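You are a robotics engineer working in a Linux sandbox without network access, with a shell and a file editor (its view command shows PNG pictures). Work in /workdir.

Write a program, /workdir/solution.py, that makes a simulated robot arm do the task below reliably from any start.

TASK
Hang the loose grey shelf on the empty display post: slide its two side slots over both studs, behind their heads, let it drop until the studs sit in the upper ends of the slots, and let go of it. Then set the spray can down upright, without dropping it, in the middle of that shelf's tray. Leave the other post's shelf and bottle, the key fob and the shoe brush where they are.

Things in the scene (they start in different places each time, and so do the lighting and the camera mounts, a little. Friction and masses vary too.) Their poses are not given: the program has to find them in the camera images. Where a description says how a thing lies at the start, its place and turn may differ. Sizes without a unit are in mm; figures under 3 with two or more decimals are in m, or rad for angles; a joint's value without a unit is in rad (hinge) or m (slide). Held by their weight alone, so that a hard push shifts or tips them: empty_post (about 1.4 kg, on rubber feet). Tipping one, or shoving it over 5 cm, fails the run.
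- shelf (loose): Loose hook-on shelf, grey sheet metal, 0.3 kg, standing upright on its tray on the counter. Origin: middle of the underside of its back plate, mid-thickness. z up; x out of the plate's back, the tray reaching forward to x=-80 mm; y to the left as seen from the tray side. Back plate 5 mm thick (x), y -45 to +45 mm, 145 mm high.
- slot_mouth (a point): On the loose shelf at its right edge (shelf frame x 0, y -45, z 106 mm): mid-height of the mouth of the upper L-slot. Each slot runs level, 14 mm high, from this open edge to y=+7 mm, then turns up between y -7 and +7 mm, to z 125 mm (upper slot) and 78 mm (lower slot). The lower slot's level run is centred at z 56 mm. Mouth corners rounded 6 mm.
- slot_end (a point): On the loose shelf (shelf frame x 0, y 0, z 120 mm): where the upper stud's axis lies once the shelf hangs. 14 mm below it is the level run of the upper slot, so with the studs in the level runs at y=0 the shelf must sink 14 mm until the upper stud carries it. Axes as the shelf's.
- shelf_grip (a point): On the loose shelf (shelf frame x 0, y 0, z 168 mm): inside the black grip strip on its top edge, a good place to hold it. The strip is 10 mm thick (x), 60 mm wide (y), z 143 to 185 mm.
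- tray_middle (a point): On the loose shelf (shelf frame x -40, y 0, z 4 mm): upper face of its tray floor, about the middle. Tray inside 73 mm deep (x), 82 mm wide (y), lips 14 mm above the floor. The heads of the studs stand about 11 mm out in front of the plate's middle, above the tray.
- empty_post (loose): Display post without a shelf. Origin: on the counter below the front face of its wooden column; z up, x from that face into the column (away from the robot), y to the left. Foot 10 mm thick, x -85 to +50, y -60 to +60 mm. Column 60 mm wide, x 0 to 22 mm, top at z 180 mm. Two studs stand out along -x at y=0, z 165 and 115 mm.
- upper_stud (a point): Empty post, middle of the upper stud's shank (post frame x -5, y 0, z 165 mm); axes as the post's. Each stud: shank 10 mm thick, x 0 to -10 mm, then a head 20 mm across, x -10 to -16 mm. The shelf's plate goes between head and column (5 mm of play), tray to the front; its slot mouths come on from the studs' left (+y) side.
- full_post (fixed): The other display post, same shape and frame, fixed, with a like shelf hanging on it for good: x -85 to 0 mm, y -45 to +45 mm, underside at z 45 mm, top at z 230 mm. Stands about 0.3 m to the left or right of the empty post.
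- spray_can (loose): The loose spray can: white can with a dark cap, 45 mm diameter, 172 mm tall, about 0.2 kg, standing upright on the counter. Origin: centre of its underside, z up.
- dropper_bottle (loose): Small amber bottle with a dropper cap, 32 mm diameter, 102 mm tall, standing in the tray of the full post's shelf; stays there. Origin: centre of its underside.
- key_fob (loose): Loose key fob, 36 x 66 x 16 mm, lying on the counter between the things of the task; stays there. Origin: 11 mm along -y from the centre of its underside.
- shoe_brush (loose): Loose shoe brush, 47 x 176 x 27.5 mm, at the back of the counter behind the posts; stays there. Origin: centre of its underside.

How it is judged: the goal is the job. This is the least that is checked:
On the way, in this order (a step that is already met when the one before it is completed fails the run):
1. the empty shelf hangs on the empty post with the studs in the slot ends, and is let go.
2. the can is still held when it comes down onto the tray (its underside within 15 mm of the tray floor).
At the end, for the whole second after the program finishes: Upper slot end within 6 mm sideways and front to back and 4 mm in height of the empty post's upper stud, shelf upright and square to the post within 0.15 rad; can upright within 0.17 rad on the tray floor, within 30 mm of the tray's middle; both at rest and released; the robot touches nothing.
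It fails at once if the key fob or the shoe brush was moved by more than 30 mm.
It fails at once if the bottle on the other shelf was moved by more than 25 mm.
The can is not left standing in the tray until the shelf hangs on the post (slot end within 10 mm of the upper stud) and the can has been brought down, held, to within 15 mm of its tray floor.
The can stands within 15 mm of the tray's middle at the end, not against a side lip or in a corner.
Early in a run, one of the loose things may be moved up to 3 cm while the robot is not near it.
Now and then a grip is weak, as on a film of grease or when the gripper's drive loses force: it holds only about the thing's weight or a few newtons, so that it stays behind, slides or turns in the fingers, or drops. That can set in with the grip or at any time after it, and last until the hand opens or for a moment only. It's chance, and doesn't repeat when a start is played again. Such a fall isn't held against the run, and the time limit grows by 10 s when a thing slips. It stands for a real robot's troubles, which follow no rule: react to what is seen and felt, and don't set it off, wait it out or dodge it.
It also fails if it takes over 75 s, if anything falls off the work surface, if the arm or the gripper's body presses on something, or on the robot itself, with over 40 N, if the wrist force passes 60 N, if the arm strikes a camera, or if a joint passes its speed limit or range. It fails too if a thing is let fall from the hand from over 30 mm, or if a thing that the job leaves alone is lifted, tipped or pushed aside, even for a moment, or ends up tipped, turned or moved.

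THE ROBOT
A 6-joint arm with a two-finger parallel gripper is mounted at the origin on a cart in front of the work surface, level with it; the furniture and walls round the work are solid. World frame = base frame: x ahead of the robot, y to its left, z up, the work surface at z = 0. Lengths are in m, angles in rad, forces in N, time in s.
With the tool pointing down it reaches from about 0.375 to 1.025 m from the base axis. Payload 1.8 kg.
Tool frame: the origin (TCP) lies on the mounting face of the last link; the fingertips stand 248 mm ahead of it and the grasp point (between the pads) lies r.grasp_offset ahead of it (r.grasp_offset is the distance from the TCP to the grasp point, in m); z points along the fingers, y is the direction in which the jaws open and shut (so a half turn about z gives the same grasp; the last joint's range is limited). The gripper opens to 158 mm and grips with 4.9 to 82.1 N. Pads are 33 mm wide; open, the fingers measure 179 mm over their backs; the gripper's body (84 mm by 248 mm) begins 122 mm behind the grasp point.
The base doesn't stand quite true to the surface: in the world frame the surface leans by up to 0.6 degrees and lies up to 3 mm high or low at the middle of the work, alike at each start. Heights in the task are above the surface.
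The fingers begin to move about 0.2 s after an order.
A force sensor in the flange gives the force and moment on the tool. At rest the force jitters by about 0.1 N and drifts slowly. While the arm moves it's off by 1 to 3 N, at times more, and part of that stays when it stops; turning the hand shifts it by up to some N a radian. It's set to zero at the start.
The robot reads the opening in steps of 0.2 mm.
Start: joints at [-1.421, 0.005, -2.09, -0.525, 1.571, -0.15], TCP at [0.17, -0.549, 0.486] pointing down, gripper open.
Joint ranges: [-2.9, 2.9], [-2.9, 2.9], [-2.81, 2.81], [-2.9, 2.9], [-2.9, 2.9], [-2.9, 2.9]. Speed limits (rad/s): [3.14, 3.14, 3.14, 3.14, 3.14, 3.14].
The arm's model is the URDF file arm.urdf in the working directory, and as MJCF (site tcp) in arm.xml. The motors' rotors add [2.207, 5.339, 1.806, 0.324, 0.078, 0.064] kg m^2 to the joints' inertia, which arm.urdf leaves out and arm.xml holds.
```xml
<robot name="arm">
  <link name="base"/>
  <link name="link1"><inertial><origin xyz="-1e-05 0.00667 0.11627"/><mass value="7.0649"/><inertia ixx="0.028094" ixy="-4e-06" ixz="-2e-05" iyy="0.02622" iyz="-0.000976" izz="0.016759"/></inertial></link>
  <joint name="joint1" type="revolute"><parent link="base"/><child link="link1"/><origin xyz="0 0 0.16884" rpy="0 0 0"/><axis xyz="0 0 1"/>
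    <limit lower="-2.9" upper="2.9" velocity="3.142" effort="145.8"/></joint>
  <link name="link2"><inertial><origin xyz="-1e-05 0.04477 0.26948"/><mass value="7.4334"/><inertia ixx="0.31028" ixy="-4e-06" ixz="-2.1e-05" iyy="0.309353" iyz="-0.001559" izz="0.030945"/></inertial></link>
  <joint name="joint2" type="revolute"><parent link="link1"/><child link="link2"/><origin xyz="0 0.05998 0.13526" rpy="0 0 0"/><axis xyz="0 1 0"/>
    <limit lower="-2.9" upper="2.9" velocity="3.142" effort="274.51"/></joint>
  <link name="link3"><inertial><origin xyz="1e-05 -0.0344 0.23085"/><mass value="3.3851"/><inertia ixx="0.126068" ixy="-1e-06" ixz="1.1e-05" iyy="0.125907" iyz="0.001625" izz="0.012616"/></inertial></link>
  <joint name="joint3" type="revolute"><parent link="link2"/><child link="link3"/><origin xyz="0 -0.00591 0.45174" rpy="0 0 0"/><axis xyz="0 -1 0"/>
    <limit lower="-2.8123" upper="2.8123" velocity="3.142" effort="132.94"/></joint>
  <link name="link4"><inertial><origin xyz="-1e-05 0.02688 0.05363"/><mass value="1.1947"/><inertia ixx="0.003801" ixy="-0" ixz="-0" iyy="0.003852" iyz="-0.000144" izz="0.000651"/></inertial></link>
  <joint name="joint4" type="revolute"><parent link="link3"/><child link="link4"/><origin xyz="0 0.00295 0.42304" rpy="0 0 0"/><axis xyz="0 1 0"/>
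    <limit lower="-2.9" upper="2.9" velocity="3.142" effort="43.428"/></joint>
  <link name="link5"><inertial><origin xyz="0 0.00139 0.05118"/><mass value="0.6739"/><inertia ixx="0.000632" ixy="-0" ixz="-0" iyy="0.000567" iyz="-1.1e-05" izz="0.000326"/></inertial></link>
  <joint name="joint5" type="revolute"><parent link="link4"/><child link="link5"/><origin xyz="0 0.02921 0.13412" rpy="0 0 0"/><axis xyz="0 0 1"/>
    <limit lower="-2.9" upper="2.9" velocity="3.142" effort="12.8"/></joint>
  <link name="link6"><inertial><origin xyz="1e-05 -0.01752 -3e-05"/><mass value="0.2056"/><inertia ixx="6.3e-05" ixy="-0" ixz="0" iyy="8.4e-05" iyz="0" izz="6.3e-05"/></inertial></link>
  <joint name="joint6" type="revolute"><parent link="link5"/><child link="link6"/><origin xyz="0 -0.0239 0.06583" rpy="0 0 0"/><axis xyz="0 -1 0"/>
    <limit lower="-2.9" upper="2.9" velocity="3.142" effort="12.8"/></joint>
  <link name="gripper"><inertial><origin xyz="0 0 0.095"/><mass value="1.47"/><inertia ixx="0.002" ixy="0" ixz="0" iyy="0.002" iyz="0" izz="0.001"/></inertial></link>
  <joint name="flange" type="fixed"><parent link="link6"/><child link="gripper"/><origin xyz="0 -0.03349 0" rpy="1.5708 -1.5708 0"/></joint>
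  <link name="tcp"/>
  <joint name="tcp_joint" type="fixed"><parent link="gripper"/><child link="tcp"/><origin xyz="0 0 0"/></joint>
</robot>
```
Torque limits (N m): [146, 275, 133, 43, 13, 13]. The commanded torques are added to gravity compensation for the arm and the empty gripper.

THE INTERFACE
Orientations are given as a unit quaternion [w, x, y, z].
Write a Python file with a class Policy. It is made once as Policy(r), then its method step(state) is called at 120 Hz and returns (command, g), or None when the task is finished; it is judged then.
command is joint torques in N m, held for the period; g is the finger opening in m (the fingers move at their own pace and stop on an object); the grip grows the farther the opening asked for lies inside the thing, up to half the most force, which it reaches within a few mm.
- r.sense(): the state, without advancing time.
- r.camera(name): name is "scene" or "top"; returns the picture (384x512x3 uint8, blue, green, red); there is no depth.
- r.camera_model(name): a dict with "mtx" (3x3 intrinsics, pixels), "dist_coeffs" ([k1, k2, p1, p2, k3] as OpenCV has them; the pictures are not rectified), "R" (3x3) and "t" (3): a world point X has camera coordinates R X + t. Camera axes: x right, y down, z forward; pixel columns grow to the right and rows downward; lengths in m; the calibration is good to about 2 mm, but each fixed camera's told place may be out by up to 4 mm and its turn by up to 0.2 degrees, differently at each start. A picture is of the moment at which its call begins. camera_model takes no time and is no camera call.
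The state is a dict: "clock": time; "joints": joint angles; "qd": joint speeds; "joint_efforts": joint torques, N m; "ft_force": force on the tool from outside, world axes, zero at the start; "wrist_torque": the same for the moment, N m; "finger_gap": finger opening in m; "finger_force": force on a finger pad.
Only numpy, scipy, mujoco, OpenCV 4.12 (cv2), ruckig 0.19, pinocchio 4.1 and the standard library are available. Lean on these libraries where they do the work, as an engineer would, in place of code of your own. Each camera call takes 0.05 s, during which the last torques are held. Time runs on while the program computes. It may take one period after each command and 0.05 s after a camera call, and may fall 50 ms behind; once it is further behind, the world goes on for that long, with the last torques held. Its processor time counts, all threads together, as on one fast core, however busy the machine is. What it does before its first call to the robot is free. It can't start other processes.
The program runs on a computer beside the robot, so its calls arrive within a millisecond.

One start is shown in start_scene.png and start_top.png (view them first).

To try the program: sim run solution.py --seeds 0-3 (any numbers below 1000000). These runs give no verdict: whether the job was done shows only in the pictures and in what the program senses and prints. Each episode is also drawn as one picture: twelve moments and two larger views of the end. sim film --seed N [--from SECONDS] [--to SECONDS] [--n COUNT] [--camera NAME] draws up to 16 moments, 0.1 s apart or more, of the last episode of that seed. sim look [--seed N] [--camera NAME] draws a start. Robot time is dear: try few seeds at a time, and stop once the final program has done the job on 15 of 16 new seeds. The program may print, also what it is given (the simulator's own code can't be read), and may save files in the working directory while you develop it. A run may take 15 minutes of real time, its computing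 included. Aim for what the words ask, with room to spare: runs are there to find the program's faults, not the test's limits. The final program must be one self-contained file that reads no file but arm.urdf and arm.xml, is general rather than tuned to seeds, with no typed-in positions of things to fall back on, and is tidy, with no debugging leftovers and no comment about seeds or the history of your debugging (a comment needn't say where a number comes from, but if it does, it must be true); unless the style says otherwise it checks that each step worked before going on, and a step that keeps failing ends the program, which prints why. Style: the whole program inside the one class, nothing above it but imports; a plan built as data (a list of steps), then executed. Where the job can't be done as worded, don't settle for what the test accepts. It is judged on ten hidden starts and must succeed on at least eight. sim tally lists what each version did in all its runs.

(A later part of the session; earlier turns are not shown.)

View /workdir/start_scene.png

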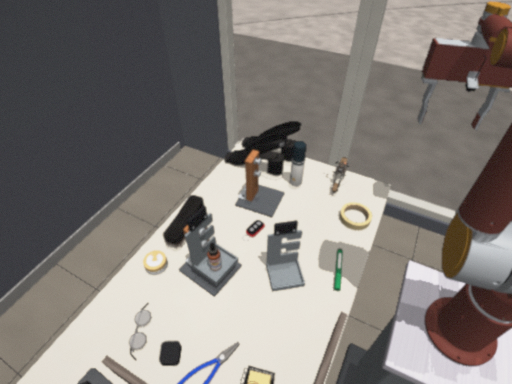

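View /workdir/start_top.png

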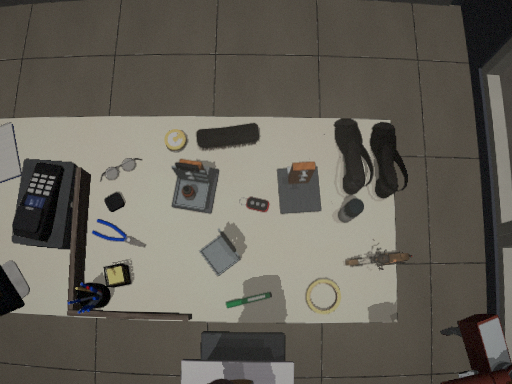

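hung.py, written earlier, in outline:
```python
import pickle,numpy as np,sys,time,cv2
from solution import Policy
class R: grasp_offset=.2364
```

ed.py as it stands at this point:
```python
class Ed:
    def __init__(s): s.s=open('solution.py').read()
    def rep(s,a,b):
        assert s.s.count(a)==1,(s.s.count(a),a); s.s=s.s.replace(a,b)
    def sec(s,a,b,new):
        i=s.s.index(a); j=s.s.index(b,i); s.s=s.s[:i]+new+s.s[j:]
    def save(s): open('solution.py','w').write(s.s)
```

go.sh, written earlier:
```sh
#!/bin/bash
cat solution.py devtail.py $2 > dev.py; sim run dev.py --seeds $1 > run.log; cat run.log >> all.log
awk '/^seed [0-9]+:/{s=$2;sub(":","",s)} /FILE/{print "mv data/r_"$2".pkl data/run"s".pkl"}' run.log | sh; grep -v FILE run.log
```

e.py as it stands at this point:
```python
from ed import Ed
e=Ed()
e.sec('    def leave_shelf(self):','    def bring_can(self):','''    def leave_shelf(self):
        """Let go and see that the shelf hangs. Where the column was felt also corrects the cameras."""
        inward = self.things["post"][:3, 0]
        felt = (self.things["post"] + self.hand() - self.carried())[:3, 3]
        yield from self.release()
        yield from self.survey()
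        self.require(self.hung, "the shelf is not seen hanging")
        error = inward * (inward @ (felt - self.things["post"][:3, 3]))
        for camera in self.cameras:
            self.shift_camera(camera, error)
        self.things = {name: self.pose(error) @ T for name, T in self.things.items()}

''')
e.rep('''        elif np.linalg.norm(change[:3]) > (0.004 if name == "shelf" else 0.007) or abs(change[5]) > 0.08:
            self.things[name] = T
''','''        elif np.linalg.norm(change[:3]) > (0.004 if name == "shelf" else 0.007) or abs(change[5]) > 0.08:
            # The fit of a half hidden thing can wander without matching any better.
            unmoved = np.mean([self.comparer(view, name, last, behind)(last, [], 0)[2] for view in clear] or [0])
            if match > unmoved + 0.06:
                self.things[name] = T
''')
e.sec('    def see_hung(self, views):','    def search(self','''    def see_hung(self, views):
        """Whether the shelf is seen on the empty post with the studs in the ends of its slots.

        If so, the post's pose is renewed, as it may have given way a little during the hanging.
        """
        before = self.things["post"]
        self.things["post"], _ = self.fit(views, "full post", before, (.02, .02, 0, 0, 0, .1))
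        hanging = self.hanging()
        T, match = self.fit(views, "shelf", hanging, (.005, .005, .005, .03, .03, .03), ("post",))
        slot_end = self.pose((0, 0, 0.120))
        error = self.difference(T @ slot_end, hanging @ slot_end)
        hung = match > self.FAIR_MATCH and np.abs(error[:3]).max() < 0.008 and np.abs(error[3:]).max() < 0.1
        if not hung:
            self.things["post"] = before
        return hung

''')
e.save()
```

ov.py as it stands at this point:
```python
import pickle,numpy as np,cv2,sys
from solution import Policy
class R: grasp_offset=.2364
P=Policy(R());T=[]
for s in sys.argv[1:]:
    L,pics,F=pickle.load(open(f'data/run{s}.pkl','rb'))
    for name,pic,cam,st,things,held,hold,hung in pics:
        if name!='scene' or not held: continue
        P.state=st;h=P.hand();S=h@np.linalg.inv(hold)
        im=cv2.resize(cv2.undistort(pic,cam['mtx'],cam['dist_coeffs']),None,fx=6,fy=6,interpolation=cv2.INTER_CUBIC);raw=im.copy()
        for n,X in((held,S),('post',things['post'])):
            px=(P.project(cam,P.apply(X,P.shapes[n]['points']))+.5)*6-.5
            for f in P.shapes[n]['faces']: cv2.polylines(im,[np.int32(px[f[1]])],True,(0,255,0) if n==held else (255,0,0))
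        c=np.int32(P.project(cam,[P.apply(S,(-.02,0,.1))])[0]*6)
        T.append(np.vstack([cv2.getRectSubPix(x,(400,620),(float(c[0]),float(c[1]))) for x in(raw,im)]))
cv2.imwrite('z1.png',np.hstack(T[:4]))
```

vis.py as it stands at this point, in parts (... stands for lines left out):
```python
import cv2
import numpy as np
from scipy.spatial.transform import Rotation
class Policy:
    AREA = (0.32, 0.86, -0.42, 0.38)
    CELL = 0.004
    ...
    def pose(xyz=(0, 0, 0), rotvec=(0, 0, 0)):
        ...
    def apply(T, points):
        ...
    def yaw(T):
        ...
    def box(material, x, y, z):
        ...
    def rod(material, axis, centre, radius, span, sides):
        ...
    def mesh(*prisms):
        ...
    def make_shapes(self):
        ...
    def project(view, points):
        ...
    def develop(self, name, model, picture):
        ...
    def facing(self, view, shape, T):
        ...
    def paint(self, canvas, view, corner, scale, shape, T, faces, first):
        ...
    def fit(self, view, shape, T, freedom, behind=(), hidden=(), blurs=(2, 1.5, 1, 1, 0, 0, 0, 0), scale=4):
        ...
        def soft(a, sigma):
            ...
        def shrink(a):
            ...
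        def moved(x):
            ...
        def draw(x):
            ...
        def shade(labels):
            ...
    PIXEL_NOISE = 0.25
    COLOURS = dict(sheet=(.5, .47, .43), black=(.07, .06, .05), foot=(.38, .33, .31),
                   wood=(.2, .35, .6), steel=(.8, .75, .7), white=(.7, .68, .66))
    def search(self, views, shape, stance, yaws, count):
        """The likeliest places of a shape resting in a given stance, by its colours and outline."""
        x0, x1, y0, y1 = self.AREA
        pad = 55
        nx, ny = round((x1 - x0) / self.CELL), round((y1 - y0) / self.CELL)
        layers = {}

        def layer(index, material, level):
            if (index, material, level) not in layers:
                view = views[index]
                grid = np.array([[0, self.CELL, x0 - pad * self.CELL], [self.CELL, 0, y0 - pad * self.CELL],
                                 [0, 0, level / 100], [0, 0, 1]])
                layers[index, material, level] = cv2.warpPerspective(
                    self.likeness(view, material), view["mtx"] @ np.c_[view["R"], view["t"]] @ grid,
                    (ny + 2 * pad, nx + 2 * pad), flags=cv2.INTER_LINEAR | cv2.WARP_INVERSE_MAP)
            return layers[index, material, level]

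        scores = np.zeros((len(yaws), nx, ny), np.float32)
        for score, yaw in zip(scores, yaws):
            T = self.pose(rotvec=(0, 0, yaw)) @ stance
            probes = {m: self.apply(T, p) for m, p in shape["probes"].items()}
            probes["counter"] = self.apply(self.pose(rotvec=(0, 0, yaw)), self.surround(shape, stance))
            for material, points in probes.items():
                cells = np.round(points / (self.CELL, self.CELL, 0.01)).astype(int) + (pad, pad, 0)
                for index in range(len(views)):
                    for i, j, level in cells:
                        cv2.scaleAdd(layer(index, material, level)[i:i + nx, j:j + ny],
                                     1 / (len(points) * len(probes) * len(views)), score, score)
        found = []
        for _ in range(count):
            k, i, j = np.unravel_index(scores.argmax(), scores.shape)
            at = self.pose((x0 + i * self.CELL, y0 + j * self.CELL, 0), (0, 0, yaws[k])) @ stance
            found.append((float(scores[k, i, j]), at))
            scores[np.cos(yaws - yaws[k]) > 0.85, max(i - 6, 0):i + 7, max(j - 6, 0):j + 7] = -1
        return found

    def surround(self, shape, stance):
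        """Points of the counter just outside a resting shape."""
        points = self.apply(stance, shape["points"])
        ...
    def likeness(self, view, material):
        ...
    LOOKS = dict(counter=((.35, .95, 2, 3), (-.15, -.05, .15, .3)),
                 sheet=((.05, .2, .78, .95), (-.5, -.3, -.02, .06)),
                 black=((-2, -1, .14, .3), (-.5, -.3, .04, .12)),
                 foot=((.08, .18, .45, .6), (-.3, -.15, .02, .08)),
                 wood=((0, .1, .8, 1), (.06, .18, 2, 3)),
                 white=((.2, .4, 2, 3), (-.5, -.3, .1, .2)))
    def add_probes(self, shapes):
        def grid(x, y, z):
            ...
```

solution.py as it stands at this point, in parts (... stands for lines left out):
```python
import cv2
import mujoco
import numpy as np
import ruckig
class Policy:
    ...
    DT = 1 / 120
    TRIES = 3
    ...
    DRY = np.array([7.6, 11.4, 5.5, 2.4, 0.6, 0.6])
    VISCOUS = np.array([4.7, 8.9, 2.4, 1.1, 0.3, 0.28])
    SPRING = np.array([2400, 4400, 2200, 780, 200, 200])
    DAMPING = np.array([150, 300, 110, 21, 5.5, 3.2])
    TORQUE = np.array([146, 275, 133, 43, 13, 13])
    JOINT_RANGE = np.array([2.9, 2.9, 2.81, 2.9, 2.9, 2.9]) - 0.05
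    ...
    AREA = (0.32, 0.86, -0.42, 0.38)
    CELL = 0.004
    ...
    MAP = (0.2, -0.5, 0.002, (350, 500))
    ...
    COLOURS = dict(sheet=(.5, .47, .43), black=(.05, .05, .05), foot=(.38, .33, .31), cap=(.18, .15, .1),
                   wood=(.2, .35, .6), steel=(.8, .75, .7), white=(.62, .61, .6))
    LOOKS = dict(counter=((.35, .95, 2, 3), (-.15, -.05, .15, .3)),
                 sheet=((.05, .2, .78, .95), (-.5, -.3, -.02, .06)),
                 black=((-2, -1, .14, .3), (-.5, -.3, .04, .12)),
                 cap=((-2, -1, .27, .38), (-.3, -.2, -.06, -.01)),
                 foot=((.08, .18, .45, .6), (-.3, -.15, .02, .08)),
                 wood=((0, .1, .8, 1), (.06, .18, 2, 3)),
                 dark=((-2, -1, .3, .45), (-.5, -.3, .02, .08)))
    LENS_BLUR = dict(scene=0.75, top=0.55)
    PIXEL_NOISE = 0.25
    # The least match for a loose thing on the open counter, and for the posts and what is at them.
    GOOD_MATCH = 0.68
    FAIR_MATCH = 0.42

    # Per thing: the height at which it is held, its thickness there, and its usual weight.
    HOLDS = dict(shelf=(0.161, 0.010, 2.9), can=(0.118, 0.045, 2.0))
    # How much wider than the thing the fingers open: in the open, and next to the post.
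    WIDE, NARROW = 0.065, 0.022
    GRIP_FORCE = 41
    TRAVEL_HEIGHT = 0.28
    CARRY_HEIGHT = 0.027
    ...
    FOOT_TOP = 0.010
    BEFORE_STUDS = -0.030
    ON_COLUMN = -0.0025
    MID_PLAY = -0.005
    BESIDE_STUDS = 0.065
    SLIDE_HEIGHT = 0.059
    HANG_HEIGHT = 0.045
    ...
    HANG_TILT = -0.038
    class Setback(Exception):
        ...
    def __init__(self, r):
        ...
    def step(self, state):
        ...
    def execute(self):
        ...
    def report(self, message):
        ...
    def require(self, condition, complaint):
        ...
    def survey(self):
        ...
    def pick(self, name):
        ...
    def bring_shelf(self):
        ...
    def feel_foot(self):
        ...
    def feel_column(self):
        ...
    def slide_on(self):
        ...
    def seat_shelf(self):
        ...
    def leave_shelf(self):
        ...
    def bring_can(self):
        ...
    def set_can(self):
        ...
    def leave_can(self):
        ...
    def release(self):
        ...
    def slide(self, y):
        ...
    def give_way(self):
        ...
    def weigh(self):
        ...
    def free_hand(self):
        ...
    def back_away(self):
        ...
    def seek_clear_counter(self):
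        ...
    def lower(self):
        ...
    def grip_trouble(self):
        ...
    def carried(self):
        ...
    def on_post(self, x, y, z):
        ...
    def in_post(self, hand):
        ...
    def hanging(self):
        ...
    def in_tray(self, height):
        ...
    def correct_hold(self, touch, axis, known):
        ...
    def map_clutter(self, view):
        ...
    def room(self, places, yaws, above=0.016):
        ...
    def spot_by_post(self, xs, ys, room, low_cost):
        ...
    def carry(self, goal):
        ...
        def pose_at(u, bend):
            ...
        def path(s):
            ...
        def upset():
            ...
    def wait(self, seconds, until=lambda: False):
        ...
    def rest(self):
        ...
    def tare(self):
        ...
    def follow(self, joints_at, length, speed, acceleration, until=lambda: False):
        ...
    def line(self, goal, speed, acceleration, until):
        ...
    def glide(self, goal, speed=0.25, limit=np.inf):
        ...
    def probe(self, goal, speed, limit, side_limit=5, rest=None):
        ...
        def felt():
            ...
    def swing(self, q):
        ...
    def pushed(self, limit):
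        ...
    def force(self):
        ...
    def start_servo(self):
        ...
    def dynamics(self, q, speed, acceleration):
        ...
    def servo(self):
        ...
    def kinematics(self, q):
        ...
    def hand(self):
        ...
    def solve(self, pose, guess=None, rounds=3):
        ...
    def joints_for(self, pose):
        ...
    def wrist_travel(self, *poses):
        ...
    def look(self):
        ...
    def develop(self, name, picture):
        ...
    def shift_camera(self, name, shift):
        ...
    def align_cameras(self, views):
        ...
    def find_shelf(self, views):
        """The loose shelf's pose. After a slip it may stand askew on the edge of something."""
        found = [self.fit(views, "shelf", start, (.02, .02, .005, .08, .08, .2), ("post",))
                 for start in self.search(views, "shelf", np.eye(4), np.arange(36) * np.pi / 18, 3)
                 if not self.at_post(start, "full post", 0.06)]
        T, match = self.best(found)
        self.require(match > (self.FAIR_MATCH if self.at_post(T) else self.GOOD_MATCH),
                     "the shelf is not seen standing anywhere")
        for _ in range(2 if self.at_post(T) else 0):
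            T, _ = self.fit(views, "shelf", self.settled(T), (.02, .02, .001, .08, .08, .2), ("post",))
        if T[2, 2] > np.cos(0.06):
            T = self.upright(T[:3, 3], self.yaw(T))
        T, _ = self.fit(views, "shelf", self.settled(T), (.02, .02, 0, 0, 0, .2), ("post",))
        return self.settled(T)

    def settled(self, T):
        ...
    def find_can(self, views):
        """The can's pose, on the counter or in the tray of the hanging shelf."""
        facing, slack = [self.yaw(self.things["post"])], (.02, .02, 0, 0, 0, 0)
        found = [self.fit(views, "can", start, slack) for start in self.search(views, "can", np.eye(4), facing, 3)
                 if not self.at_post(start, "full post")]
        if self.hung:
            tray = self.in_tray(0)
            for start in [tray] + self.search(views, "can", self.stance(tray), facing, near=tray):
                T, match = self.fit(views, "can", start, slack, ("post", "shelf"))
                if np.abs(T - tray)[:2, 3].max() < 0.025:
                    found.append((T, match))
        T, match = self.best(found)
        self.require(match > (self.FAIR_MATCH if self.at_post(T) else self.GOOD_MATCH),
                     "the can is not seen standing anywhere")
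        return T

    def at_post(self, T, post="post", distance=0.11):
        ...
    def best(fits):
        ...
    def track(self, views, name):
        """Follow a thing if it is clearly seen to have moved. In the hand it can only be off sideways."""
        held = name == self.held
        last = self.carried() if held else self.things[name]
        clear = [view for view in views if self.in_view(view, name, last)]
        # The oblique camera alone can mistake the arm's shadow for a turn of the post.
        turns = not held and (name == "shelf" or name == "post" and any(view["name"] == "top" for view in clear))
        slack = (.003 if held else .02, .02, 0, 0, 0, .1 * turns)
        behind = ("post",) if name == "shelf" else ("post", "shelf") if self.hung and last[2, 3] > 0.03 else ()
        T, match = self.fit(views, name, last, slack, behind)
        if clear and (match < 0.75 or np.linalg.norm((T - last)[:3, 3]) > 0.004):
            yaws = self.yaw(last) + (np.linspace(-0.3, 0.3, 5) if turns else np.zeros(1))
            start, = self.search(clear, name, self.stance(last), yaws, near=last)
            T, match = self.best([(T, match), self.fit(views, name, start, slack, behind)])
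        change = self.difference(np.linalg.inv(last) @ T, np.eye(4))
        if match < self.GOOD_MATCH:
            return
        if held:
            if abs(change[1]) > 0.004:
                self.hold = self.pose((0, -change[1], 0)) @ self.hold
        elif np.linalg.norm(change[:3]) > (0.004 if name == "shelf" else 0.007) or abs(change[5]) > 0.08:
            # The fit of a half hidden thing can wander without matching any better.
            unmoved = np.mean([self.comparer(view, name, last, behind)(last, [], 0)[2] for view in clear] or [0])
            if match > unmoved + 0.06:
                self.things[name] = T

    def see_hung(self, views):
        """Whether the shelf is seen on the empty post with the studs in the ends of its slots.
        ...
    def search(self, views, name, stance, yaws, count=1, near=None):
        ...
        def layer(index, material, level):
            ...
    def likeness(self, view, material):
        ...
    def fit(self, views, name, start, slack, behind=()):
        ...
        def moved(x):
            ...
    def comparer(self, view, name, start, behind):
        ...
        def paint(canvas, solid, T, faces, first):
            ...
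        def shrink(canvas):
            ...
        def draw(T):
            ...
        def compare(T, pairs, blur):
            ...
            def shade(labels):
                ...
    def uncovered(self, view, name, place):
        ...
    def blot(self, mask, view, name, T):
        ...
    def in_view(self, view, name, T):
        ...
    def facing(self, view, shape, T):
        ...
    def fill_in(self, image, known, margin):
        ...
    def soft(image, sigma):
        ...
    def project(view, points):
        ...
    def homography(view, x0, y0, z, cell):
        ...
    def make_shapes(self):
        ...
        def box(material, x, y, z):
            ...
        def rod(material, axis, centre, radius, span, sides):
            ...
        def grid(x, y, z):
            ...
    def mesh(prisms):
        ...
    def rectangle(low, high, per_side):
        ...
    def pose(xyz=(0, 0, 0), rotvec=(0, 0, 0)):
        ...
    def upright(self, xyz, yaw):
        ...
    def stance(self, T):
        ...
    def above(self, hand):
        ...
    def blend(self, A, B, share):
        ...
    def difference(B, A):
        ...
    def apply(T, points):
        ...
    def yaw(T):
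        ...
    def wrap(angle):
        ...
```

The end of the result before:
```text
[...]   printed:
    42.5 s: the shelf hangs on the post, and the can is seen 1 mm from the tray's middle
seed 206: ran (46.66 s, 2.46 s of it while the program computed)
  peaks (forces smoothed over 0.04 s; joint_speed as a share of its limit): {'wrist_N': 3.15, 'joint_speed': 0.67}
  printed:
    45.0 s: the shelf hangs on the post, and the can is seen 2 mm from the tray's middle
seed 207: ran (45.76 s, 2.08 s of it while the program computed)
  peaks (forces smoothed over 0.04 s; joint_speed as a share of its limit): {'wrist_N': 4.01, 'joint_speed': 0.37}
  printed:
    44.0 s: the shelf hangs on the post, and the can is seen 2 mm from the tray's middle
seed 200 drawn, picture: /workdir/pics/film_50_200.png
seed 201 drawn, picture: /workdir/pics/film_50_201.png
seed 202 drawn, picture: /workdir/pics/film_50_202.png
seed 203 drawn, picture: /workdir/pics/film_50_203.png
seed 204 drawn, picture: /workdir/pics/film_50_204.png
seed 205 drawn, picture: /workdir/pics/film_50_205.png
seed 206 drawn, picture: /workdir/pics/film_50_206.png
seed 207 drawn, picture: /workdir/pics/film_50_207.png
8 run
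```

```bash
cd /workdir && cat > short.py <<'E'

Mid = Policy
class Policy(Mid):
    def __init__(s, r):
        super().__init__(r); s.plan = s.plan[:1]
E
./go.sh 204 short.py
cat > t4.py <<'E'
from hung import *
for s in sys.argv[1:]:
    for P,views,ab in load(s):
        if P.hung or P.see_hung(views): continue
        found=[(st,P.fit(views,'shelf',st,(.02,.02,.005,.08,.08,.2),('post',))) for st in P.search(views,'shelf',np.eye(4),np.arange(36)*np.pi/18,3)]
        for st,(T,m) in found:
            print(s,'%.1f'%P.state['clock'],np.round(st[:3,3]*1000),'%.2f'%P.yaw(st),'->',np.round(T[:3,3]*1000),'%.2f'%P.yaw(T),'tilt %.3f'%np.arccos(T[2,2]),'m %.2f'%m,[round(P.fit([v],'shelf',T,(.001,.001,0,0,0,0),('post',))[1],2) for v in views])
        if s=='204':
            ims=[]
            for v in views:
                c=P.project(v,P.apply(found[0][1][0],[(-.03,0,.07)]))[0].astype(int)
                im=np.clip(v['image']*200,0,255).astype(np.uint8)
                ims.append(cv2.resize(im[max(c[1]-70,0):c[1]+70,c[0]-70:c[0]+70],(700,700),interpolation=cv2.INTER_NEAREST))
            cv2.imwrite('h.png',np.hstack(ims))
E
OPENBLAS_NUM_THREADS=1 python t4.py 204 106 2 3 4 5 6 7 8 9 10 11
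```

View /workdir/h.png

```text
seed 204: ran (6.76 s, 2.1 s of it while the program computed)
  peaks (forces smoothed over 0.04 s; joint_speed as a share of its limit): {'wrist_N': 3.1, 'joint_speed': 0.12}
  printed:
    0.6 s: could not survey the counter: the shelf is not seen standing anywhere
    2.6 s: could not survey the counter: the shelf is not seen standing anywhere
seed 204 drawn, picture: /workdir/pics/film_51_204.png
1 run
204 0.6 [484.  76.   0.] 0.52 -> [488.  75.  -1.] 0.56 tilt 0.015 m 0.67 [np.float32(0.65), np.float32(0.71)]
204 0.6 [484.  76.   0.] -2.62 -> [487.  65.  -6.] -2.59 tilt 0.065 m 0.38 [np.float32(0.42), np.float32(0.41)]
204 0.6 [ 408. -108.    0.] 0.17 -> [ 421. -112.  -10.] 0.11 tilt 0.075 m 0.43 [np.float32(0.55), np.float32(0.34)]
204 2.6 [484.  76.   0.] 0.52 -> [489.  74.  -3.] 0.55 tilt 0.019 m 0.68 [np.float32(0.65), np.float32(0.71)]
204 2.6 [484.  76.   0.] -2.62 -> [488.  64.  -7.] -2.59 tilt 0.071 m 0.38 [np.float32(0.44), np.float32(0.4)]
204 2.6 [ 412. -112.    0.] 0.17 -> [ 423. -111.  -17.] 0.28 tilt 0.055 m 0.50 [np.float32(0.66), np.float32(0.35)]
204 4.8 [488.  56.   0.] 0.52 -> [490.  53.  -3.] 0.55 tilt 0.022 m 0.82 [np.float32(0.79), np.float32(0.85)]
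204 4.8 [ 412. -112.    0.] 0.17 -> [ 423. -111.  -15.] 0.27 tilt 0.057 m 0.48 [np.float32(0.65), np.float32(0.35)]
204 4.8 [488.  56.   0.] -2.62 -> [489.  45.  -8.] -2.61 tilt 0.058 m 0.38 [np.float32(0.44), np.float32(0.41)]
106 0.6 [528.  88.   0.] -1.22 -> [527.  90.  -3.] -1.21 tilt 0.012 m 0.75 [np.float32(0.81), np.float32(0.7)]
2 0.7 [468.  28.   0.] 0.17 -> [473.  23.  -8.] 0.10 tilt 0.019 m 0.80 [np.float32(0.83), np.float32(0.79)]
3 0.6 [484. 104.   0.] 1.22 -> [488. 105.  -2.] 1.19 tilt 0.013 m 0.88 [np.float32(0.88), np.float32(0.87)]
3 0.6 [488. 100.   0.] -1.92 -> [486. 105.  -3.] -1.97 tilt 0.020 m 0.43 [np.float32(0.46), np.float32(0.41)]
4 0.6 [436. 180.   0.] 2.97 -> [437. 180.  -2.] 3.02 tilt 0.008 m 0.79 [np.float32(0.84), np.float32(0.77)]
4 11.1 [424. 200.   0.] 2.97 -> [425. 196.  -2.] 3.03 tilt 0.010 m 0.79 [np.float32(0.84), np.float32(0.77)]
5 0.5 [500.  52.   0.] 0.17 -> [505.  49.  -1.] 0.14 tilt 0.017 m 0.90 [np.float32(0.9), np.float32(0.9)]
6 0.5 [456.  24.   0.] 3.14 -> [461.  23.  -3.] 3.10 tilt 0.018 m 0.86 [np.float32(0.88), np.float32(0.84)]
7 0.6 [468. -28.   0.] 0.52 -> [471. -31.  -7.] 0.54 tilt 0.020 m 0.83 [np.float32(0.86), np.float32(0.83)]
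7 0.6 [660. 180.   0.] -2.62 -> [649. 185.  -9.] -2.86 tilt 0.100 m 0.32 [np.float32(0.42), np.float32(0.54)]
7 0.6 [656. 188.   0.] 0.17 -> [659. 186.  -1.] 0.11 tilt 0.050 m 0.58 [np.float32(0.65), np.float32(0.58)]
8 0.6 [388. 212.   0.] 2.27 -> [393. 214.  -7.] 2.19 tilt 0.016 m 0.87 [np.float32(0.93), np.float32(0.81)]
8 14.5 [464. 232.   0.] 1.40 -> [468. 231.  -6.] 1.30 tilt 0.021 m 0.87 [np.float32(0.92), np.float32(0.83)]
8 14.5 [468. 228.   0.] -1.75 -> [464. 229. -11.] -1.78 tilt 0.007 m 0.55 [np.float32(0.58), np.float32(0.54)]
9 0.7 [476. 108.   0.] -2.97 -> [479. 110.  -2.] -2.97 tilt 0.016 m 0.84 [np.float32(0.83), np.float32(0.85)]
9 23.7 [640. -28.   0.] -2.97 -> [637. -32.  -0.] -2.98 tilt 0.046 m -0.18 [np.float32(-0.51), np.float32(0.19)]
9 23.7 [640. -28.   0.] 0.17 -> [644. -50.  -2.] 0.10 tilt 0.152 m 0.58 [np.float32(0.5), np.float32(0.66)]
9 23.7 [684. 172.   0.] -2.62 -> [677. 176. -11.] -2.84 tilt 0.100 m 0.39 [np.float32(0.11), np.float32(0.7)]
10 0.6 [412. 212.   0.] 1.92 -> [414. 213.  -3.] 1.85 tilt 0.019 m 0.91 [np.float32(0.9), np.float32(0.92)]
10 0.6 [412. 212.   0.] -1.22 -> [412. 215.  -6.] -1.26 tilt 0.022 m 0.46 [np.float32(0.58), np.float32(0.36)]
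10 0.6 [ 636. -216.    0.] 0.17 -> [ 631. -211.   33.] 0.17 tilt 0.027 m 0.62 [np.float32(0.62), np.float32(0.64)]
11 0.6 [436. 136.   0.] 2.62 -> [439. 139.  -6.] 2.57 tilt 0.010 m 0.85 [np.float32(0.89), np.float32(0.82)]
11 36.2 [676. 280.   0.] -0.17 -> [676. 279.  -0.] -0.18 tilt 0.017 m 0.76 [np.float32(0.81), np.float32(0.72)]
11 36.2 [676. 276.   0.] 2.97 -> [681. 278.  -5.] 2.93 tilt 0.018 m 0.48 [np.float32(0.72), np.float32(0.24)]
```

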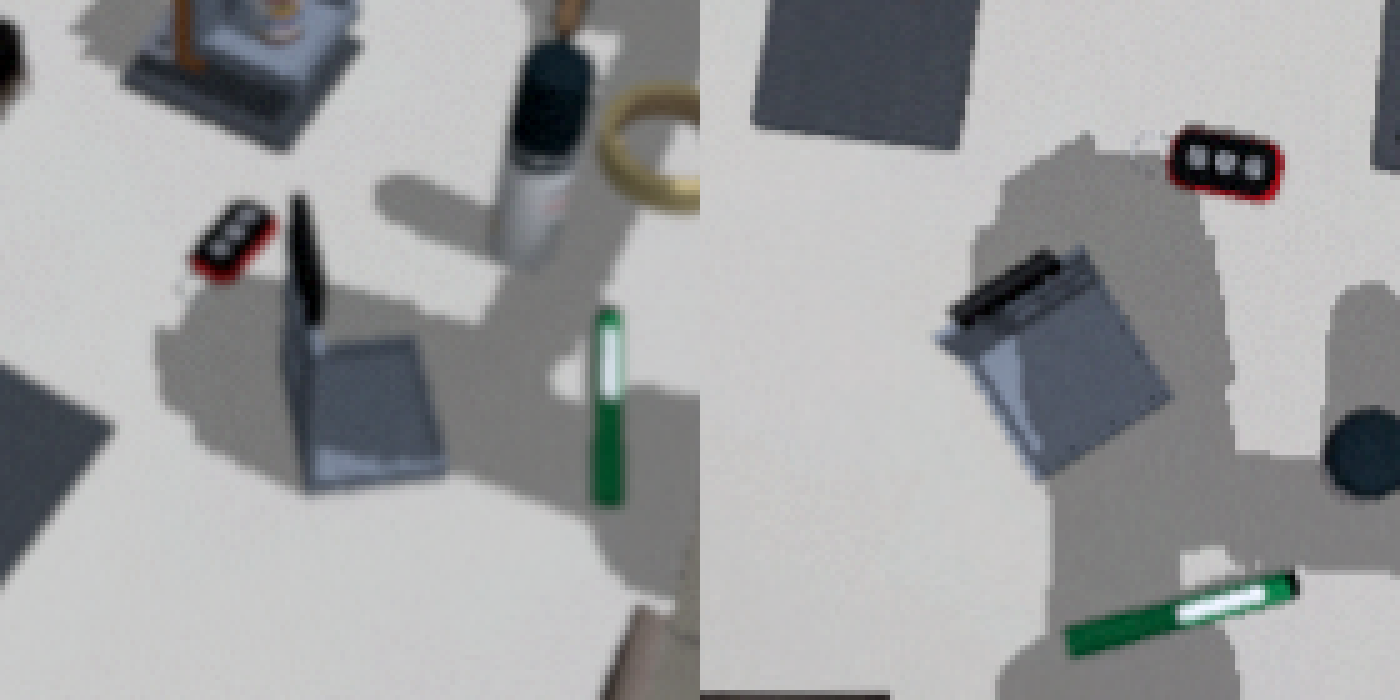

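```bash
cd /workdir && cat > e.py <<'E'
from ed import Ed
e=Ed()
e.rep('GOOD_MATCH = 0.68','GOOD_MATCH = 0.55')
e.sec('''        change = self.difference(np.linalg.inv(last) @ T, np.eye(4))
        if match < self.GOOD''','    def see_hung','''        change = self.difference(np.linalg.inv(last) @ T, np.eye(4))
        shift = abs(change[1]) if held else np.linalg.norm(change[:3])
        if not clear or shift < (0.004 if name == "shelf" else 0.007) and abs(change[5]) < 0.08:
            return
        # The fit of a half hidden thing can wander without matching any better.
        unmoved = np.mean([self.comparer(view, name, last, behind)(last, [], 0)[2] for view in clear])
        if match < max(self.GOOD_MATCH, unmoved + 0.06):
            return
        if held:
            self.hold = self.pose((0, -change[1], 0)) @ self.hold
        else:
            self.things[name] = T

''')
e.save()
E
python e.py
cat > t5.py <<'E'
from hung import *
for s in sys.argv[1:]:
    for P,views,ab in load(s):
        P.hung=P.hung or P.see_hung(views)
        try: P.things['shelf']=P.hanging() if P.hung else P.find_shelf(views)
        except P.Setback as e: print(s,e); continue
        f=P.fit; rec=[]
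        P.fit=lambda *a:(rec.append(f(*a)),rec[-1])[1]
        try: P.find_can(views)
        except P.Setback as e: print(s,e)
        print(s,'%.1f'%P.state['clock'],P.hung,[(np.round(T[:3,3]*1000).astype(int).tolist(),round(float(m),2)) for T,m in rec])
E
OPENBLAS_NUM_THREADS=1 python t5.py 204 106 2 3 4 5 6 7 8 9 10 11
cat > t6.py <<'E'
from hung import *
for s in sys.argv[1:]:
  L,pics,F=pickle.load(open(f'data/run{s}.pkl','rb'))
  for a,b in zip(pics[4::2],pics[5::2]):
    if a[3]['joints'][0]<-1.3: continue
    P=Policy(R());P.state=a[3];P.start_servo()
    for n,x in(('scene',a),('top',b)):
        c=dict(x[2]);c['maps']=cv2.initUndistortRectifyMap(c['mtx'],c['dist_coeffs'],None,c['mtx'],(512,384),cv2.CV_32FC1);P.cameras[n]=c
    P.things=dict(a[4]);P.held=a[5];P.hold=a[6];P.hung=a[7]
    views=[P.develop('scene',a[1]),P.develop('top',b[1])]; out=[]
    for name in (['post','can','shelf'] if a[5]=='shelf' else ['can'] if P.hung else ['shelf']):
        f=Policy.fit; rec=[]
        P.fit=lambda *a:(rec.append(f(P,*a)),rec[-1])[1]
        old=P.things[name];h=P.hold;P.track(views,name)
        out.append('%s m%.2f d%.0f'%(name,max(r[1] for r in rec),1000*(np.linalg.norm((P.hold-h)[:3,3]) if name==P.held else np.linalg.norm((old-P.things[name])[:3,3]))))
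    print(s,'%.1f'%a[3]['clock'],*out,sep=' | ')
E
OPENBLAS_NUM_THREADS=1 python t6.py 106 2 3 4 5 6 7 8 9 10 11
```

```text
204 0.6 False [([406, -127, 0], 0.88)]
204 2.6 False [([406, -127, 0], 0.87)]
204 4.8 False [([406, -127, 0], 0.87)]
106 0.6 False [([434, -207, 0], 0.89)]
106 27.0 True [([444, -231, 0], 0.88), ([663, -206, 48], -0.02), ([604, -155, 48], -0.51)]
106 29.4 True [([444, -231, 0], 0.88), ([663, -206, 48], 0.0), ([604, -155, 48], -0.51)]
106 31.7 True [([444, -231, 0], 0.88), ([663, -206, 48], -0.01), ([604, -156, 48], -0.53)]
106 34.2 True [([444, -231, 0], 0.88), ([664, -205, 48], -0.01), ([604, -156, 48], -0.54)]
2 0.7 False [([419, -154, 0], 0.87)]
2 26.3 True [([418, -154, 0], 0.87), ([648, 145, 48], -1.71), ([680, 136, 48], -0.84)]
2 41.7 True [([634, 146, 0], 0.39), ([642, 145, 47], 0.81), ([642, 145, 48], 0.81)]
3 0.6 False [([528, -262, 0], 0.9)]
3 26.5 True [([527, -262, 0], 0.9), ([638, -142, 48], -0.93), ([651, -91, 48], -0.48)]
3 40.3 True [([618, -134, 0], 0.54), ([638, -163, 0], 0.34), ([631, -138, 0], 0.47), ([623, -135, 47], 0.86), ([623, -135, 48], 0.85)]
4 0.6 False [([504, -232, 0], 0.91)]
4 11.1 False [([504, -232, 0], 0.91)]
4 39.4 True [([506, -232, 0], 0.91), ([656, 156, 48], -1.04), ([648, 192, 48], -7.16)]
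4 55.2 True [([661, 134, 0], 0.51), ([671, 121, 0], 0.56), ([649, 154, 48], 0.86), ([649, 154, 48], 0.86)]
5 0.5 False [([460, -88, 0], 0.92)]
5 25.4 True [([458, -88, 0], 0.92), ([618, -161, 48], -1.24), ([632, -118, 48], -0.45)]
5 39.1 True [([602, -152, 0], 0.45), ([578, 305, 0], -2.08), ([637, -118, 0], 0.63), ([611, -154, 47], 0.82), ([602, -150, 48], 0.74)]
6 0.5 False [([419, -97, 0], 0.93)]
6 26.9 True [([416, -97, 0], 0.93), ([646, 144, 48], 0.08), ([656, 161, 48], 0.04)]
6 42.0 True [([845, -222, 0], -0.22), ([656, 112, 0], 0.51), ([636, 143, 47], 0.86), ([636, 143, 48], 0.86)]
7 0.6 False [([442, -179, 0], 0.88)]
7 26.1 True [([469, -172, 0], 0.86), ([624, -145, 48], -0.41), ([626, -102, 47], -0.52)]
7 39.8 True [([599, -132, 0], 0.54), ([643, -104, 0], 0.62), ([591, -98, 0], 0.46), ([606, -133, 47], 0.82), ([604, -133, 48], 0.8)]
8 0.6 False [([409, -172, 0], 0.91)]
8 14.5 False [([409, -172, 0], 0.91)]
8 40.0 True [([407, -173, 0], 0.91), ([608, 190, 48], -2.4), ([619, 211, 47], -1.04)]
8 52.0 True [([459, -89, 0], 0.9), ([607, 191, 48], -2.0), ([619, 210, 48], -0.68)]
8 66.9 True [([609, 167, 0], 0.31), ([598, 185, 47], 0.85), ([598, 185, 48], 0.85)]
9 0.7 False [([424, -147, 0], 0.91)]
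9 23.7 False [([424, -147, 0], 0.91)]
9 51.4 True [([423, -147, 0], 0.91), ([629, -120, 47], -0.02), ([658, -87, 48], -0.14)]
9 65.4 True [([655, -79, 0], 0.61), ([634, -120, 47], 0.82), ([627, -99, 47], 0.35)]
10 0.6 False [([450, -219, 0], 0.91)]
10 27.0 True [([435, -209, 0], 0.92), ([626, 130, 48], -1.93), ([626, 162, 48], -4.69)]
10 39.4 True [([489, -146, 0], 0.92), ([625, 130, 48], -1.81), ([609, 165, 48], -5.58)]
10 54.3 True [([837, -207, 0], -1.75), ([840, -237, 0], -1.23), ([615, 129, 47], 0.83), ([615, 129, 48], 0.83)]
11 0.6 False [([433, -210, 0], 0.86)]
11 36.2 False [([433, -210, 0], 0.86)]
11 62.9 True [([437, -211, 0], 0.86), ([622, 153, 48], -0.3), ([600, 190, 47], -2.8)]
106 | 3.2 | shelf m0.81 d0
106 | 4.7 | shelf m0.77 d0
106 | 6.8 | post m0.90 d0 | can m0.92 d25 | shelf m0.78 d0
106 | 9.2 | post m0.82 d0 | can m0.86 d0 | shelf m0.63 d0
2 | 3.3 | shelf m0.78 d0
2 | 4.7 | shelf m0.82 d0
2 | 6.8 | post m0.90 d29 | can m0.90 d0 | shelf m0.84 d0
2 | 8.8 | post m0.91 d0 | can m0.93 d0 | shelf m0.83 d0
2 | 28.5 | can m0.84 d0
2 | 30.0 | can m0.00 d0
3 | 3.2 | shelf m0.76 d0
3 | 4.6 | shelf m0.78 d21
3 | 7.3 | post m0.93 d0 | can m0.91 d0 | shelf m0.73 d0
3 | 9.9 | post m0.85 d0 | can m0.89 d0 | shelf m0.76 d0
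3 | 28.5 | can m0.90 d0
3 | 30.0 | can m0.00 d0
4 | 3.4 | shelf m0.57 d0
4 | 4.9 | shelf m0.71 d18
4 | 14.1 | shelf m0.54 d0
4 | 15.5 | shelf m0.69 d0
4 | 17.6 | post m0.92 d0 | can m0.93 d0 | shelf m0.65 d0
4 | 21.2 | post m0.93 d0 | can m0.93 d0 | shelf m0.69 d0
4 | 41.6 | can m0.90 d0
4 | 43.1 | can m0.91 d0
5 | 3.1 | shelf m0.78 d0
5 | 4.5 | shelf m0.74 d0
5 | 6.6 | post m0.92 d23 | can m0.91 d0 | shelf m0.76 d0
5 | 8.4 | post m0.92 d0 | can m0.92 d0 | shelf m0.84 d0
5 | 27.5 | can m0.91 d0
5 | 29.0 | can m0.00 d0
6 | 3.1 | shelf m0.79 d0
6 | 4.4 | shelf m0.83 d0
6 | 6.5 | post m0.90 d0 | can m0.92 d0 | shelf m0.75 d0
6 | 9.7 | post m0.88 d0 | can m0.94 d0 | shelf m0.84 d11
6 | 29.1 | can m0.93 d0
6 | 30.6 | can m0.00 d0
7 | 2.9 | shelf m0.77 d0
7 | 4.3 | shelf m0.75 d0
7 | 6.8 | post m0.92 d0 | can m0.92 d23 | shelf m0.75 d0
7 | 8.7 | post m0.89 d0 | can m0.93 d0 | shelf m0.64 d0
7 | 28.2 | can m0.91 d0
7 | 29.7 | can m0.00 d0
8 | 3.6 | shelf m0.87 d15
8 | 5.6 | shelf m0.00 d0
8 | 7.7 | post m0.92 d0 | can m0.94 d0 | shelf m0.00 d0
8 | 17.4 | shelf m0.85 d0
8 | 18.7 | shelf m0.87 d0
8 | 20.8 | post m0.92 d0 | can m0.94 d0 | shelf m0.85 d0
8 | 22.6 | post m0.91 d0 | can m0.94 d0 | shelf m0.58 d0
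8 | 42.3 | can m0.88 d0
8 | 43.8 | can m0.00 d0
8 | 54.0 | can m0.90 d0
8 | 55.5 | can m0.00 d0
9 | 3.3 | shelf m0.79 d24
9 | 5.5 | shelf m0.74 d0
9 | 7.6 | post m0.89 d0 | can m0.94 d0 | shelf m0.71 d0
9 | 10.8 | post m0.89 d0 | can m0.90 d0 | shelf m0.83 d7
9 | 26.9 | shelf m0.56 d0
9 | 29.7 | shelf m0.53 d0
9 | 31.8 | post m0.89 d0 | can m0.93 d0 | shelf m0.43 d0
9 | 34.1 | post m0.86 d0 | can m0.91 d0 | shelf m0.76 d0
9 | 53.4 | can m0.90 d0
9 | 55.1 | can m0.00 d0
10 | 3.6 | shelf m0.91 d0
10 | 5.1 | shelf m0.00 d0
10 | 7.1 | post m0.93 d0 | can m0.94 d17 | shelf m0.00 d0
10 | 9.6 | post m0.89 d0 | can m0.93 d0 | shelf m0.73 d4
10 | 29.3 | can m0.90 d0
10 | 31.0 | can m0.00 d0
10 | 41.2 | can m0.90 d0
10 | 43.0 | can m0.90 d0
11 | 3.4 | shelf m0.85 d21
11 | 5.7 | shelf m0.87 d0
11 | 7.8 | post m0.90 d0 | can m0.93 d0 | shelf m0.84 d0
11 | 10.7 | post m0.91 d0 | can m0.93 d0 | shelf m0.60 d6
11 | 39.2 | shelf m0.82 d0
11 | 40.7 | shelf m0.78 d0
11 | 42.8 | post m0.85 d0 | can m0.93 d0 | shelf m0.78 d0
11 | 44.2 | post m0.00 d0 | can m0.93 d0 | shelf m0.79 d0
11 | 65.2 | can m0.80 d0
11 | 67.0 | can m0.00 d0
```

```bash
cd /workdir && cat > t7.py <<'E'
from hung import *
import v14
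for s in sys.argv[1:]:
  L,pics,F=pickle.load(open(f'data/run{s}.pkl','rb'))
  for a,b in zip(pics[4::2],pics[5::2]):
    if a[5]!='shelf':
        if a[6] is not None and a[3]['joints'][0]<-1.3 and not a[7]: print(s,'%.1f'%a[3]['clock'],'after touch hold',np.round(a[6][:3,3]*1000,1))
        continue
    out=[]
    for C in(v14.Policy,Policy):
        P=C(R());P.state=a[3];P.start_servo()
        for n,x in(('scene',a),('top',b)):
            c=dict(x[2]);c['maps']=cv2.initUndistortRectifyMap(c['mtx'],c['dist_coeffs'],None,c['mtx'],(512,384),cv2.CV_32FC1);P.cameras[n]=c
        P.things=dict(a[4]);P.held=a[5];P.hold=a[6];P.hung=a[7]
        views=[P.develop('scene',a[1]),P.develop('top',b[1])]
        P.track(views,'shelf');out.append(round(P.hold[1,3]*1000,1))
    print(s,'%.1f'%a[3]['clock'],'hold y',round(a[6][1,3]*1000,1),'old/new',out,[P.in_view(v,'shelf',P.carried()) for v in views])
E
OPENBLAS_NUM_THREADS=1 python t7.py 106 2 3 4 5 6 7 8 9 10 11
```

```text
106 6.8 hold y 0.0 old/new [np.float64(0.0), np.float64(0.0)] [np.True_, np.False_]
106 9.2 hold y 0.0 old/new [np.float64(0.0), np.float64(0.0)] [np.True_, np.False_]
106 27.0 after touch hold [  4.9  -5.1 161.6]
106 29.4 after touch hold [  4.9  -5.1 161.6]
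106 31.7 after touch hold [  4.9  -5.1 161.6]
106 34.2 after touch hold [  4.9  -5.1 161.6]
2 6.8 hold y 0.0 old/new [np.float64(0.0), np.float64(0.0)] [np.True_, np.False_]
2 8.8 hold y 0.0 old/new [np.float64(0.0), np.float64(0.0)] [np.True_, np.False_]
2 26.3 after touch hold [ -0.3   1.1 159.8]
3 7.3 hold y 0.0 old/new [np.float64(0.0), np.float64(0.0)] [np.True_, np.False_]
3 9.9 hold y 0.0 old/new [np.float64(0.0), np.float64(0.0)] [np.True_, np.False_]
3 26.5 after touch hold [ -1.3   1.3 159.1]
4 11.1 after touch hold [  0.   0. 158.]
4 17.6 hold y 0.0 old/new [np.float64(0.0), np.float64(0.0)] [np.True_, np.True_]
4 21.2 hold y 0.0 old/new [np.float64(0.0), np.float64(0.0)] [np.True_, np.False_]
4 39.4 after touch hold [  2.    1.  160.2]
5 6.6 hold y 0.0 old/new [np.float64(0.0), np.float64(0.0)] [np.True_, np.False_]
5 8.4 hold y 0.0 old/new [np.float64(0.0), np.float64(0.0)] [np.True_, np.False_]
5 25.4 after touch hold [ -0.9  -0.3 158.5]
6 6.5 hold y 0.0 old/new [np.float64(0.0), np.float64(0.0)] [np.True_, np.False_]
6 9.7 hold y 0.0 old/new [np.float64(-10.8), np.float64(-10.8)] [np.True_, np.False_]
6 26.9 after touch hold [ -2.4  -9.7 160.3]
7 6.8 hold y 0.0 old/new [np.float64(0.0), np.float64(0.0)] [np.True_, np.False_]
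7 8.7 hold y 0.0 old/new [np.float64(0.0), np.float64(0.0)] [np.True_, np.False_]
7 26.1 after touch hold [  4.7   1.5 159.3]
8 7.7 hold y 0.0 old/new [np.float64(0.0), np.float64(0.0)] [np.False_, np.False_]
8 14.5 after touch hold [  0.   0. 158.]
8 20.8 hold y 0.0 old/new [np.float64(0.0), np.float64(0.0)] [np.True_, np.False_]
8 22.6 hold y 0.0 old/new [np.float64(0.0), np.float64(0.0)] [np.True_, np.False_]
8 40.0 after touch hold [ -1.9  -1.4 159.4]
9 7.6 hold y 0.0 old/new [np.float64(0.0), np.float64(0.0)] [np.True_, np.False_]
9 10.8 hold y 0.0 old/new [np.float64(-6.7), np.float64(-6.7)] [np.True_, np.False_]
9 23.7 after touch hold [  0.   -6.7 161.8]
9 31.8 hold y 0.0 old/new [np.float64(0.0), np.float64(0.0)] [np.True_, np.False_]
9 34.1 hold y 0.0 old/new [np.float64(0.0), np.float64(0.0)] [np.True_, np.False_]
9 51.4 after touch hold [ -1.2  -1.6 161.6]
10 7.1 hold y 0.0 old/new [np.float64(0.0), np.float64(0.0)] [np.False_, np.False_]
10 9.6 hold y 0.0 old/new [np.float64(-4.1), np.float64(-4.1)] [np.True_, np.False_]
10 27.0 after touch hold [ -0.4  -4.5 163.1]
11 7.8 hold y 0.0 old/new [np.float64(0.0), np.float64(0.0)] [np.True_, np.False_]
11 10.7 hold y 0.0 old/new [np.float64(0.0), np.float64(6.4)] [np.True_, np.False_]
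11 36.2 after touch hold [  4.9  -2.5 166.6]
11 42.8 hold y 0.0 old/new [np.float64(0.0), np.float64(0.0)] [np.True_, np.False_]
11 44.2 hold y 0.0 old/new [np.float64(0.0), np.float64(0.0)] [np.True_, np.False_]
11 62.9 after touch hold [  4.8   0.5 162.3]
```

```bash
cd /workdir && cat > e.py <<'E'
from ed import Ed
e=Ed()
e.rep('''    # The least match for a loose thing on the open counter, and for the posts and what is at them.
''','''    # The least match for a thing in the hand, on the open counter, and for the posts and what is at them.
    SURE_MATCH = 0.68
''')
e.rep('if match < max(self.GOOD_MATCH, unmoved + 0.06):','if match < max(self.SURE_MATCH if held else self.GOOD_MATCH, unmoved + 0.06):')
e.sec('''        found = [self.fit(views, "can", start, slack) for start''','''        T, match = self.best(found)
        self.require(match > (self.FAIR_MATCH if self.at_post(T) else self.GOOD_MATCH),
                     "the can''','''        found = []
        if self.hung:
            tray = self.in_tray(0)
            for start in [tray] + self.search(views, "can", self.stance(tray), facing, near=tray):
                T, match = self.fit(views, "can", start, slack, ("post", "shelf"))
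                if np.abs(T - tray)[:2, 3].max() < 0.025:
                    found.append((T, match))
        if self.best(found)[1] < self.GOOD_MATCH:
            found += [self.fit(views, "can", start, slack) for start in self.search(views, "can", np.eye(4), facing, 3)
                      if not self.at_post(start, "full post")]
''')
e.save()
E
python e.py; awk 'length>120' solution.py; sed -n '/def find_can/,/def search/p' solution.py; OPENBLAS_NUM_THREADS=1 python t5.py 204 106 5 9 | cut -c1-150; OPENBLAS_NUM_THREADS=1 python t6.py 2 6 11
```

```text
    def find_can(self, views):
        """The can's pose, on the counter or in the tray of the hanging shelf."""
        facing, slack = [self.yaw(self.things["post"])], (.02, .02, 0, 0, 0, 0)
        found = []
        if self.hung:
            tray = self.in_tray(0)
            for start in [tray] + self.search(views, "can", self.stance(tray), facing, near=tray):
                T, match = self.fit(views, "can", start, slack, ("post", "shelf"))
                if np.abs(T - tray)[:2, 3].max() < 0.025:
                    found.append((T, match))
        if self.best(found)[1] < self.GOOD_MATCH:
            found += [self.fit(views, "can", start, slack) for start in self.search(views, "can", np.eye(4), facing, 3)
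                      if not self.at_post(start, "full post")]
        T, match = self.best(found)
        self.require(match > (self.FAIR_MATCH if self.at_post(T) else self.GOOD_MATCH),
                     "the can is not seen standing anywhere")
        return T

    def at_post(self, T, post="post", distance=0.11):
        return np.linalg.norm((T - self.things[post])[:2, 3]) < distance

    @staticmethod
    def best(fits):
        return max(fits, key=lambda fit: fit[1], default=(np.eye(4), 0))

    def track(self, views, name):
        """Follow a thing if it is clearly seen to have moved. In the hand it can only be off sideways."""
        held = name == self.held
        last = self.carried() if held else self.things[name]
        clear = [view for view in views if self.in_view(view, name, last)]
        # The oblique camera alone can mistake the arm's shadow for a turn of the post.
        turns = not held and (name == "shelf" or name == "post" and any(view["name"] == "top" for view in clear))
        slack = (.003 if held else .02, .02, 0, 0, 0, .1 * turns)
        behind = ("post",) if name == "shelf" else ("post", "shelf") if self.hung and last[2, 3] > 0.03 else ()
        T, match = self.fit(views, name, last, slack, behind)
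        if clear and (match < 0.75 or np.linalg.norm((T - last)[:3, 3]) > 0.004):
            yaws = self.yaw(last) + (np.linspace(-0.3, 0.3, 5) if turns else np.zeros(1))
            start, = self.search(clear, name, self.stance(last), yaws, near=last)
            T, match = self.best([(T, match), self.fit(views, name, start, slack, behind)])
        change = self.difference(np.linalg.inv(last) @ T, np.eye(4))
        shift = abs(change[1]) if held else np.linalg.norm(change[:3])
        if not clear or shift < (0.004 if name == "shelf" else 0.007) and abs(change[5]) < 0.08:
            return
        # The fit of a half hidden thing can wander without matching any better.
        unmoved = np.mean([self.comparer(view, name, last, behind)(last, [], 0)[2] for view in clear])
        if match < max(self.SURE_MATCH if held else self.GOOD_MATCH, unmoved + 0.06):
            return
        if held:
            self.hold = self.pose((0, -change[1], 0)) @ self.hold
        else:
            self.things[name] = T

    def see_hung(self, views):
        """Whether the shelf is seen on the empty post with the studs in the ends of its slots.

        If so, the post's pose is renewed, as it may have given way a little during the hanging.
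        """
        before = self.things["post"]
        self.things["post"], _ = self.fit(views, "full post", before, (.02, .02, 0, 0, 0, .1))
        hanging = self.hanging()
        T, match = self.fit(views, "shelf", hanging, (.005, .005, .005, .03, .03, .03), ("post",))
        slot_end = self.pose((0, 0, 0.120))
        error = self.difference(T @ slot_end, hanging @ slot_end)
        hung = match > self.FAIR_MATCH and np.abs(error[:3]).max() < 0.008 and np.abs(error[3:]).max() < 0.1
        if not hung:
            self.things["post"] = before
        return hung

    def search(self, views, name, stance, yaws, count=1, near=None):
204 0.6 False [([406, -127, 0], 0.88)]
204 2.6 False [([406, -127, 0], 0.87)]
204 4.8 False [([406, -127, 0], 0.87)]
106 0.6 False [([434, -207, 0], 0.89)]
106 27.0 True [([663, -206, 48], -0.02), ([604, -155, 48], -0.51), ([444, -231, 0], 0.88)]
106 29.4 True [([663, -206, 48], 0.0), ([604, -155, 48], -0.51), ([444, -231, 0], 0.88)]
106 31.7 True [([663, -206, 48], -0.01), ([604, -156, 48], -0.53), ([444, -231, 0], 0.88)]
106 34.2 True [([664, -205, 48], -0.01), ([604, -156, 48], -0.54), ([444, -231, 0], 0.88)]
5 0.5 False [([460, -88, 0], 0.92)]
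5 25.4 True [([618, -161, 48], -1.24), ([632, -118, 48], -0.45), ([458, -88, 0], 0.92)]
5 39.1 True [([611, -154, 47], 0.82), ([602, -150, 48], 0.74)]
9 0.7 False [([424, -147, 0], 0.91)]
9 23.7 False [([424, -147, 0], 0.91)]
9 51.4 True [([629, -120, 47], -0.02), ([658, -87, 48], -0.14), ([423, -147, 0], 0.91)]
9 65.4 True [([634, -120, 47], 0.82), ([627, -99, 47], 0.35)]
2 | 3.3 | shelf m0.78 d0
2 | 4.7 | shelf m0.82 d0
2 | 6.8 | post m0.90 d29 | can m0.90 d0 | shelf m0.84 d0
2 | 8.8 | post m0.91 d0 | can m0.93 d0 | shelf m0.83 d0
2 | 28.5 | can m0.84 d0
2 | 30.0 | can m0.00 d0
6 | 3.1 | shelf m0.79 d0
6 | 4.4 | shelf m0.83 d0
6 | 6.5 | post m0.90 d0 | can m0.92 d0 | shelf m0.75 d0
6 | 9.7 | post m0.88 d0 | can m0.94 d0 | shelf m0.84 d11
6 | 29.1 | can m0.93 d0
6 | 30.6 | can m0.00 d0
11 | 3.4 | shelf m0.85 d21
11 | 5.7 | shelf m0.87 d0
11 | 7.8 | post m0.90 d0 | can m0.93 d0 | shelf m0.84 d0
11 | 10.7 | post m0.91 d0 | can m0.93 d0 | shelf m0.60 d0
11 | 39.2 | shelf m0.82 d0
11 | 40.7 | shelf m0.78 d0
11 | 42.8 | post m0.85 d0 | can m0.93 d0 | shelf m0.78 d0
11 | 44.2 | post m0.00 d0 | can m0.93 d0 | shelf m0.79 d0
11 | 65.2 | can m0.80 d0
11 | 67.0 | can m0.00 d0
```

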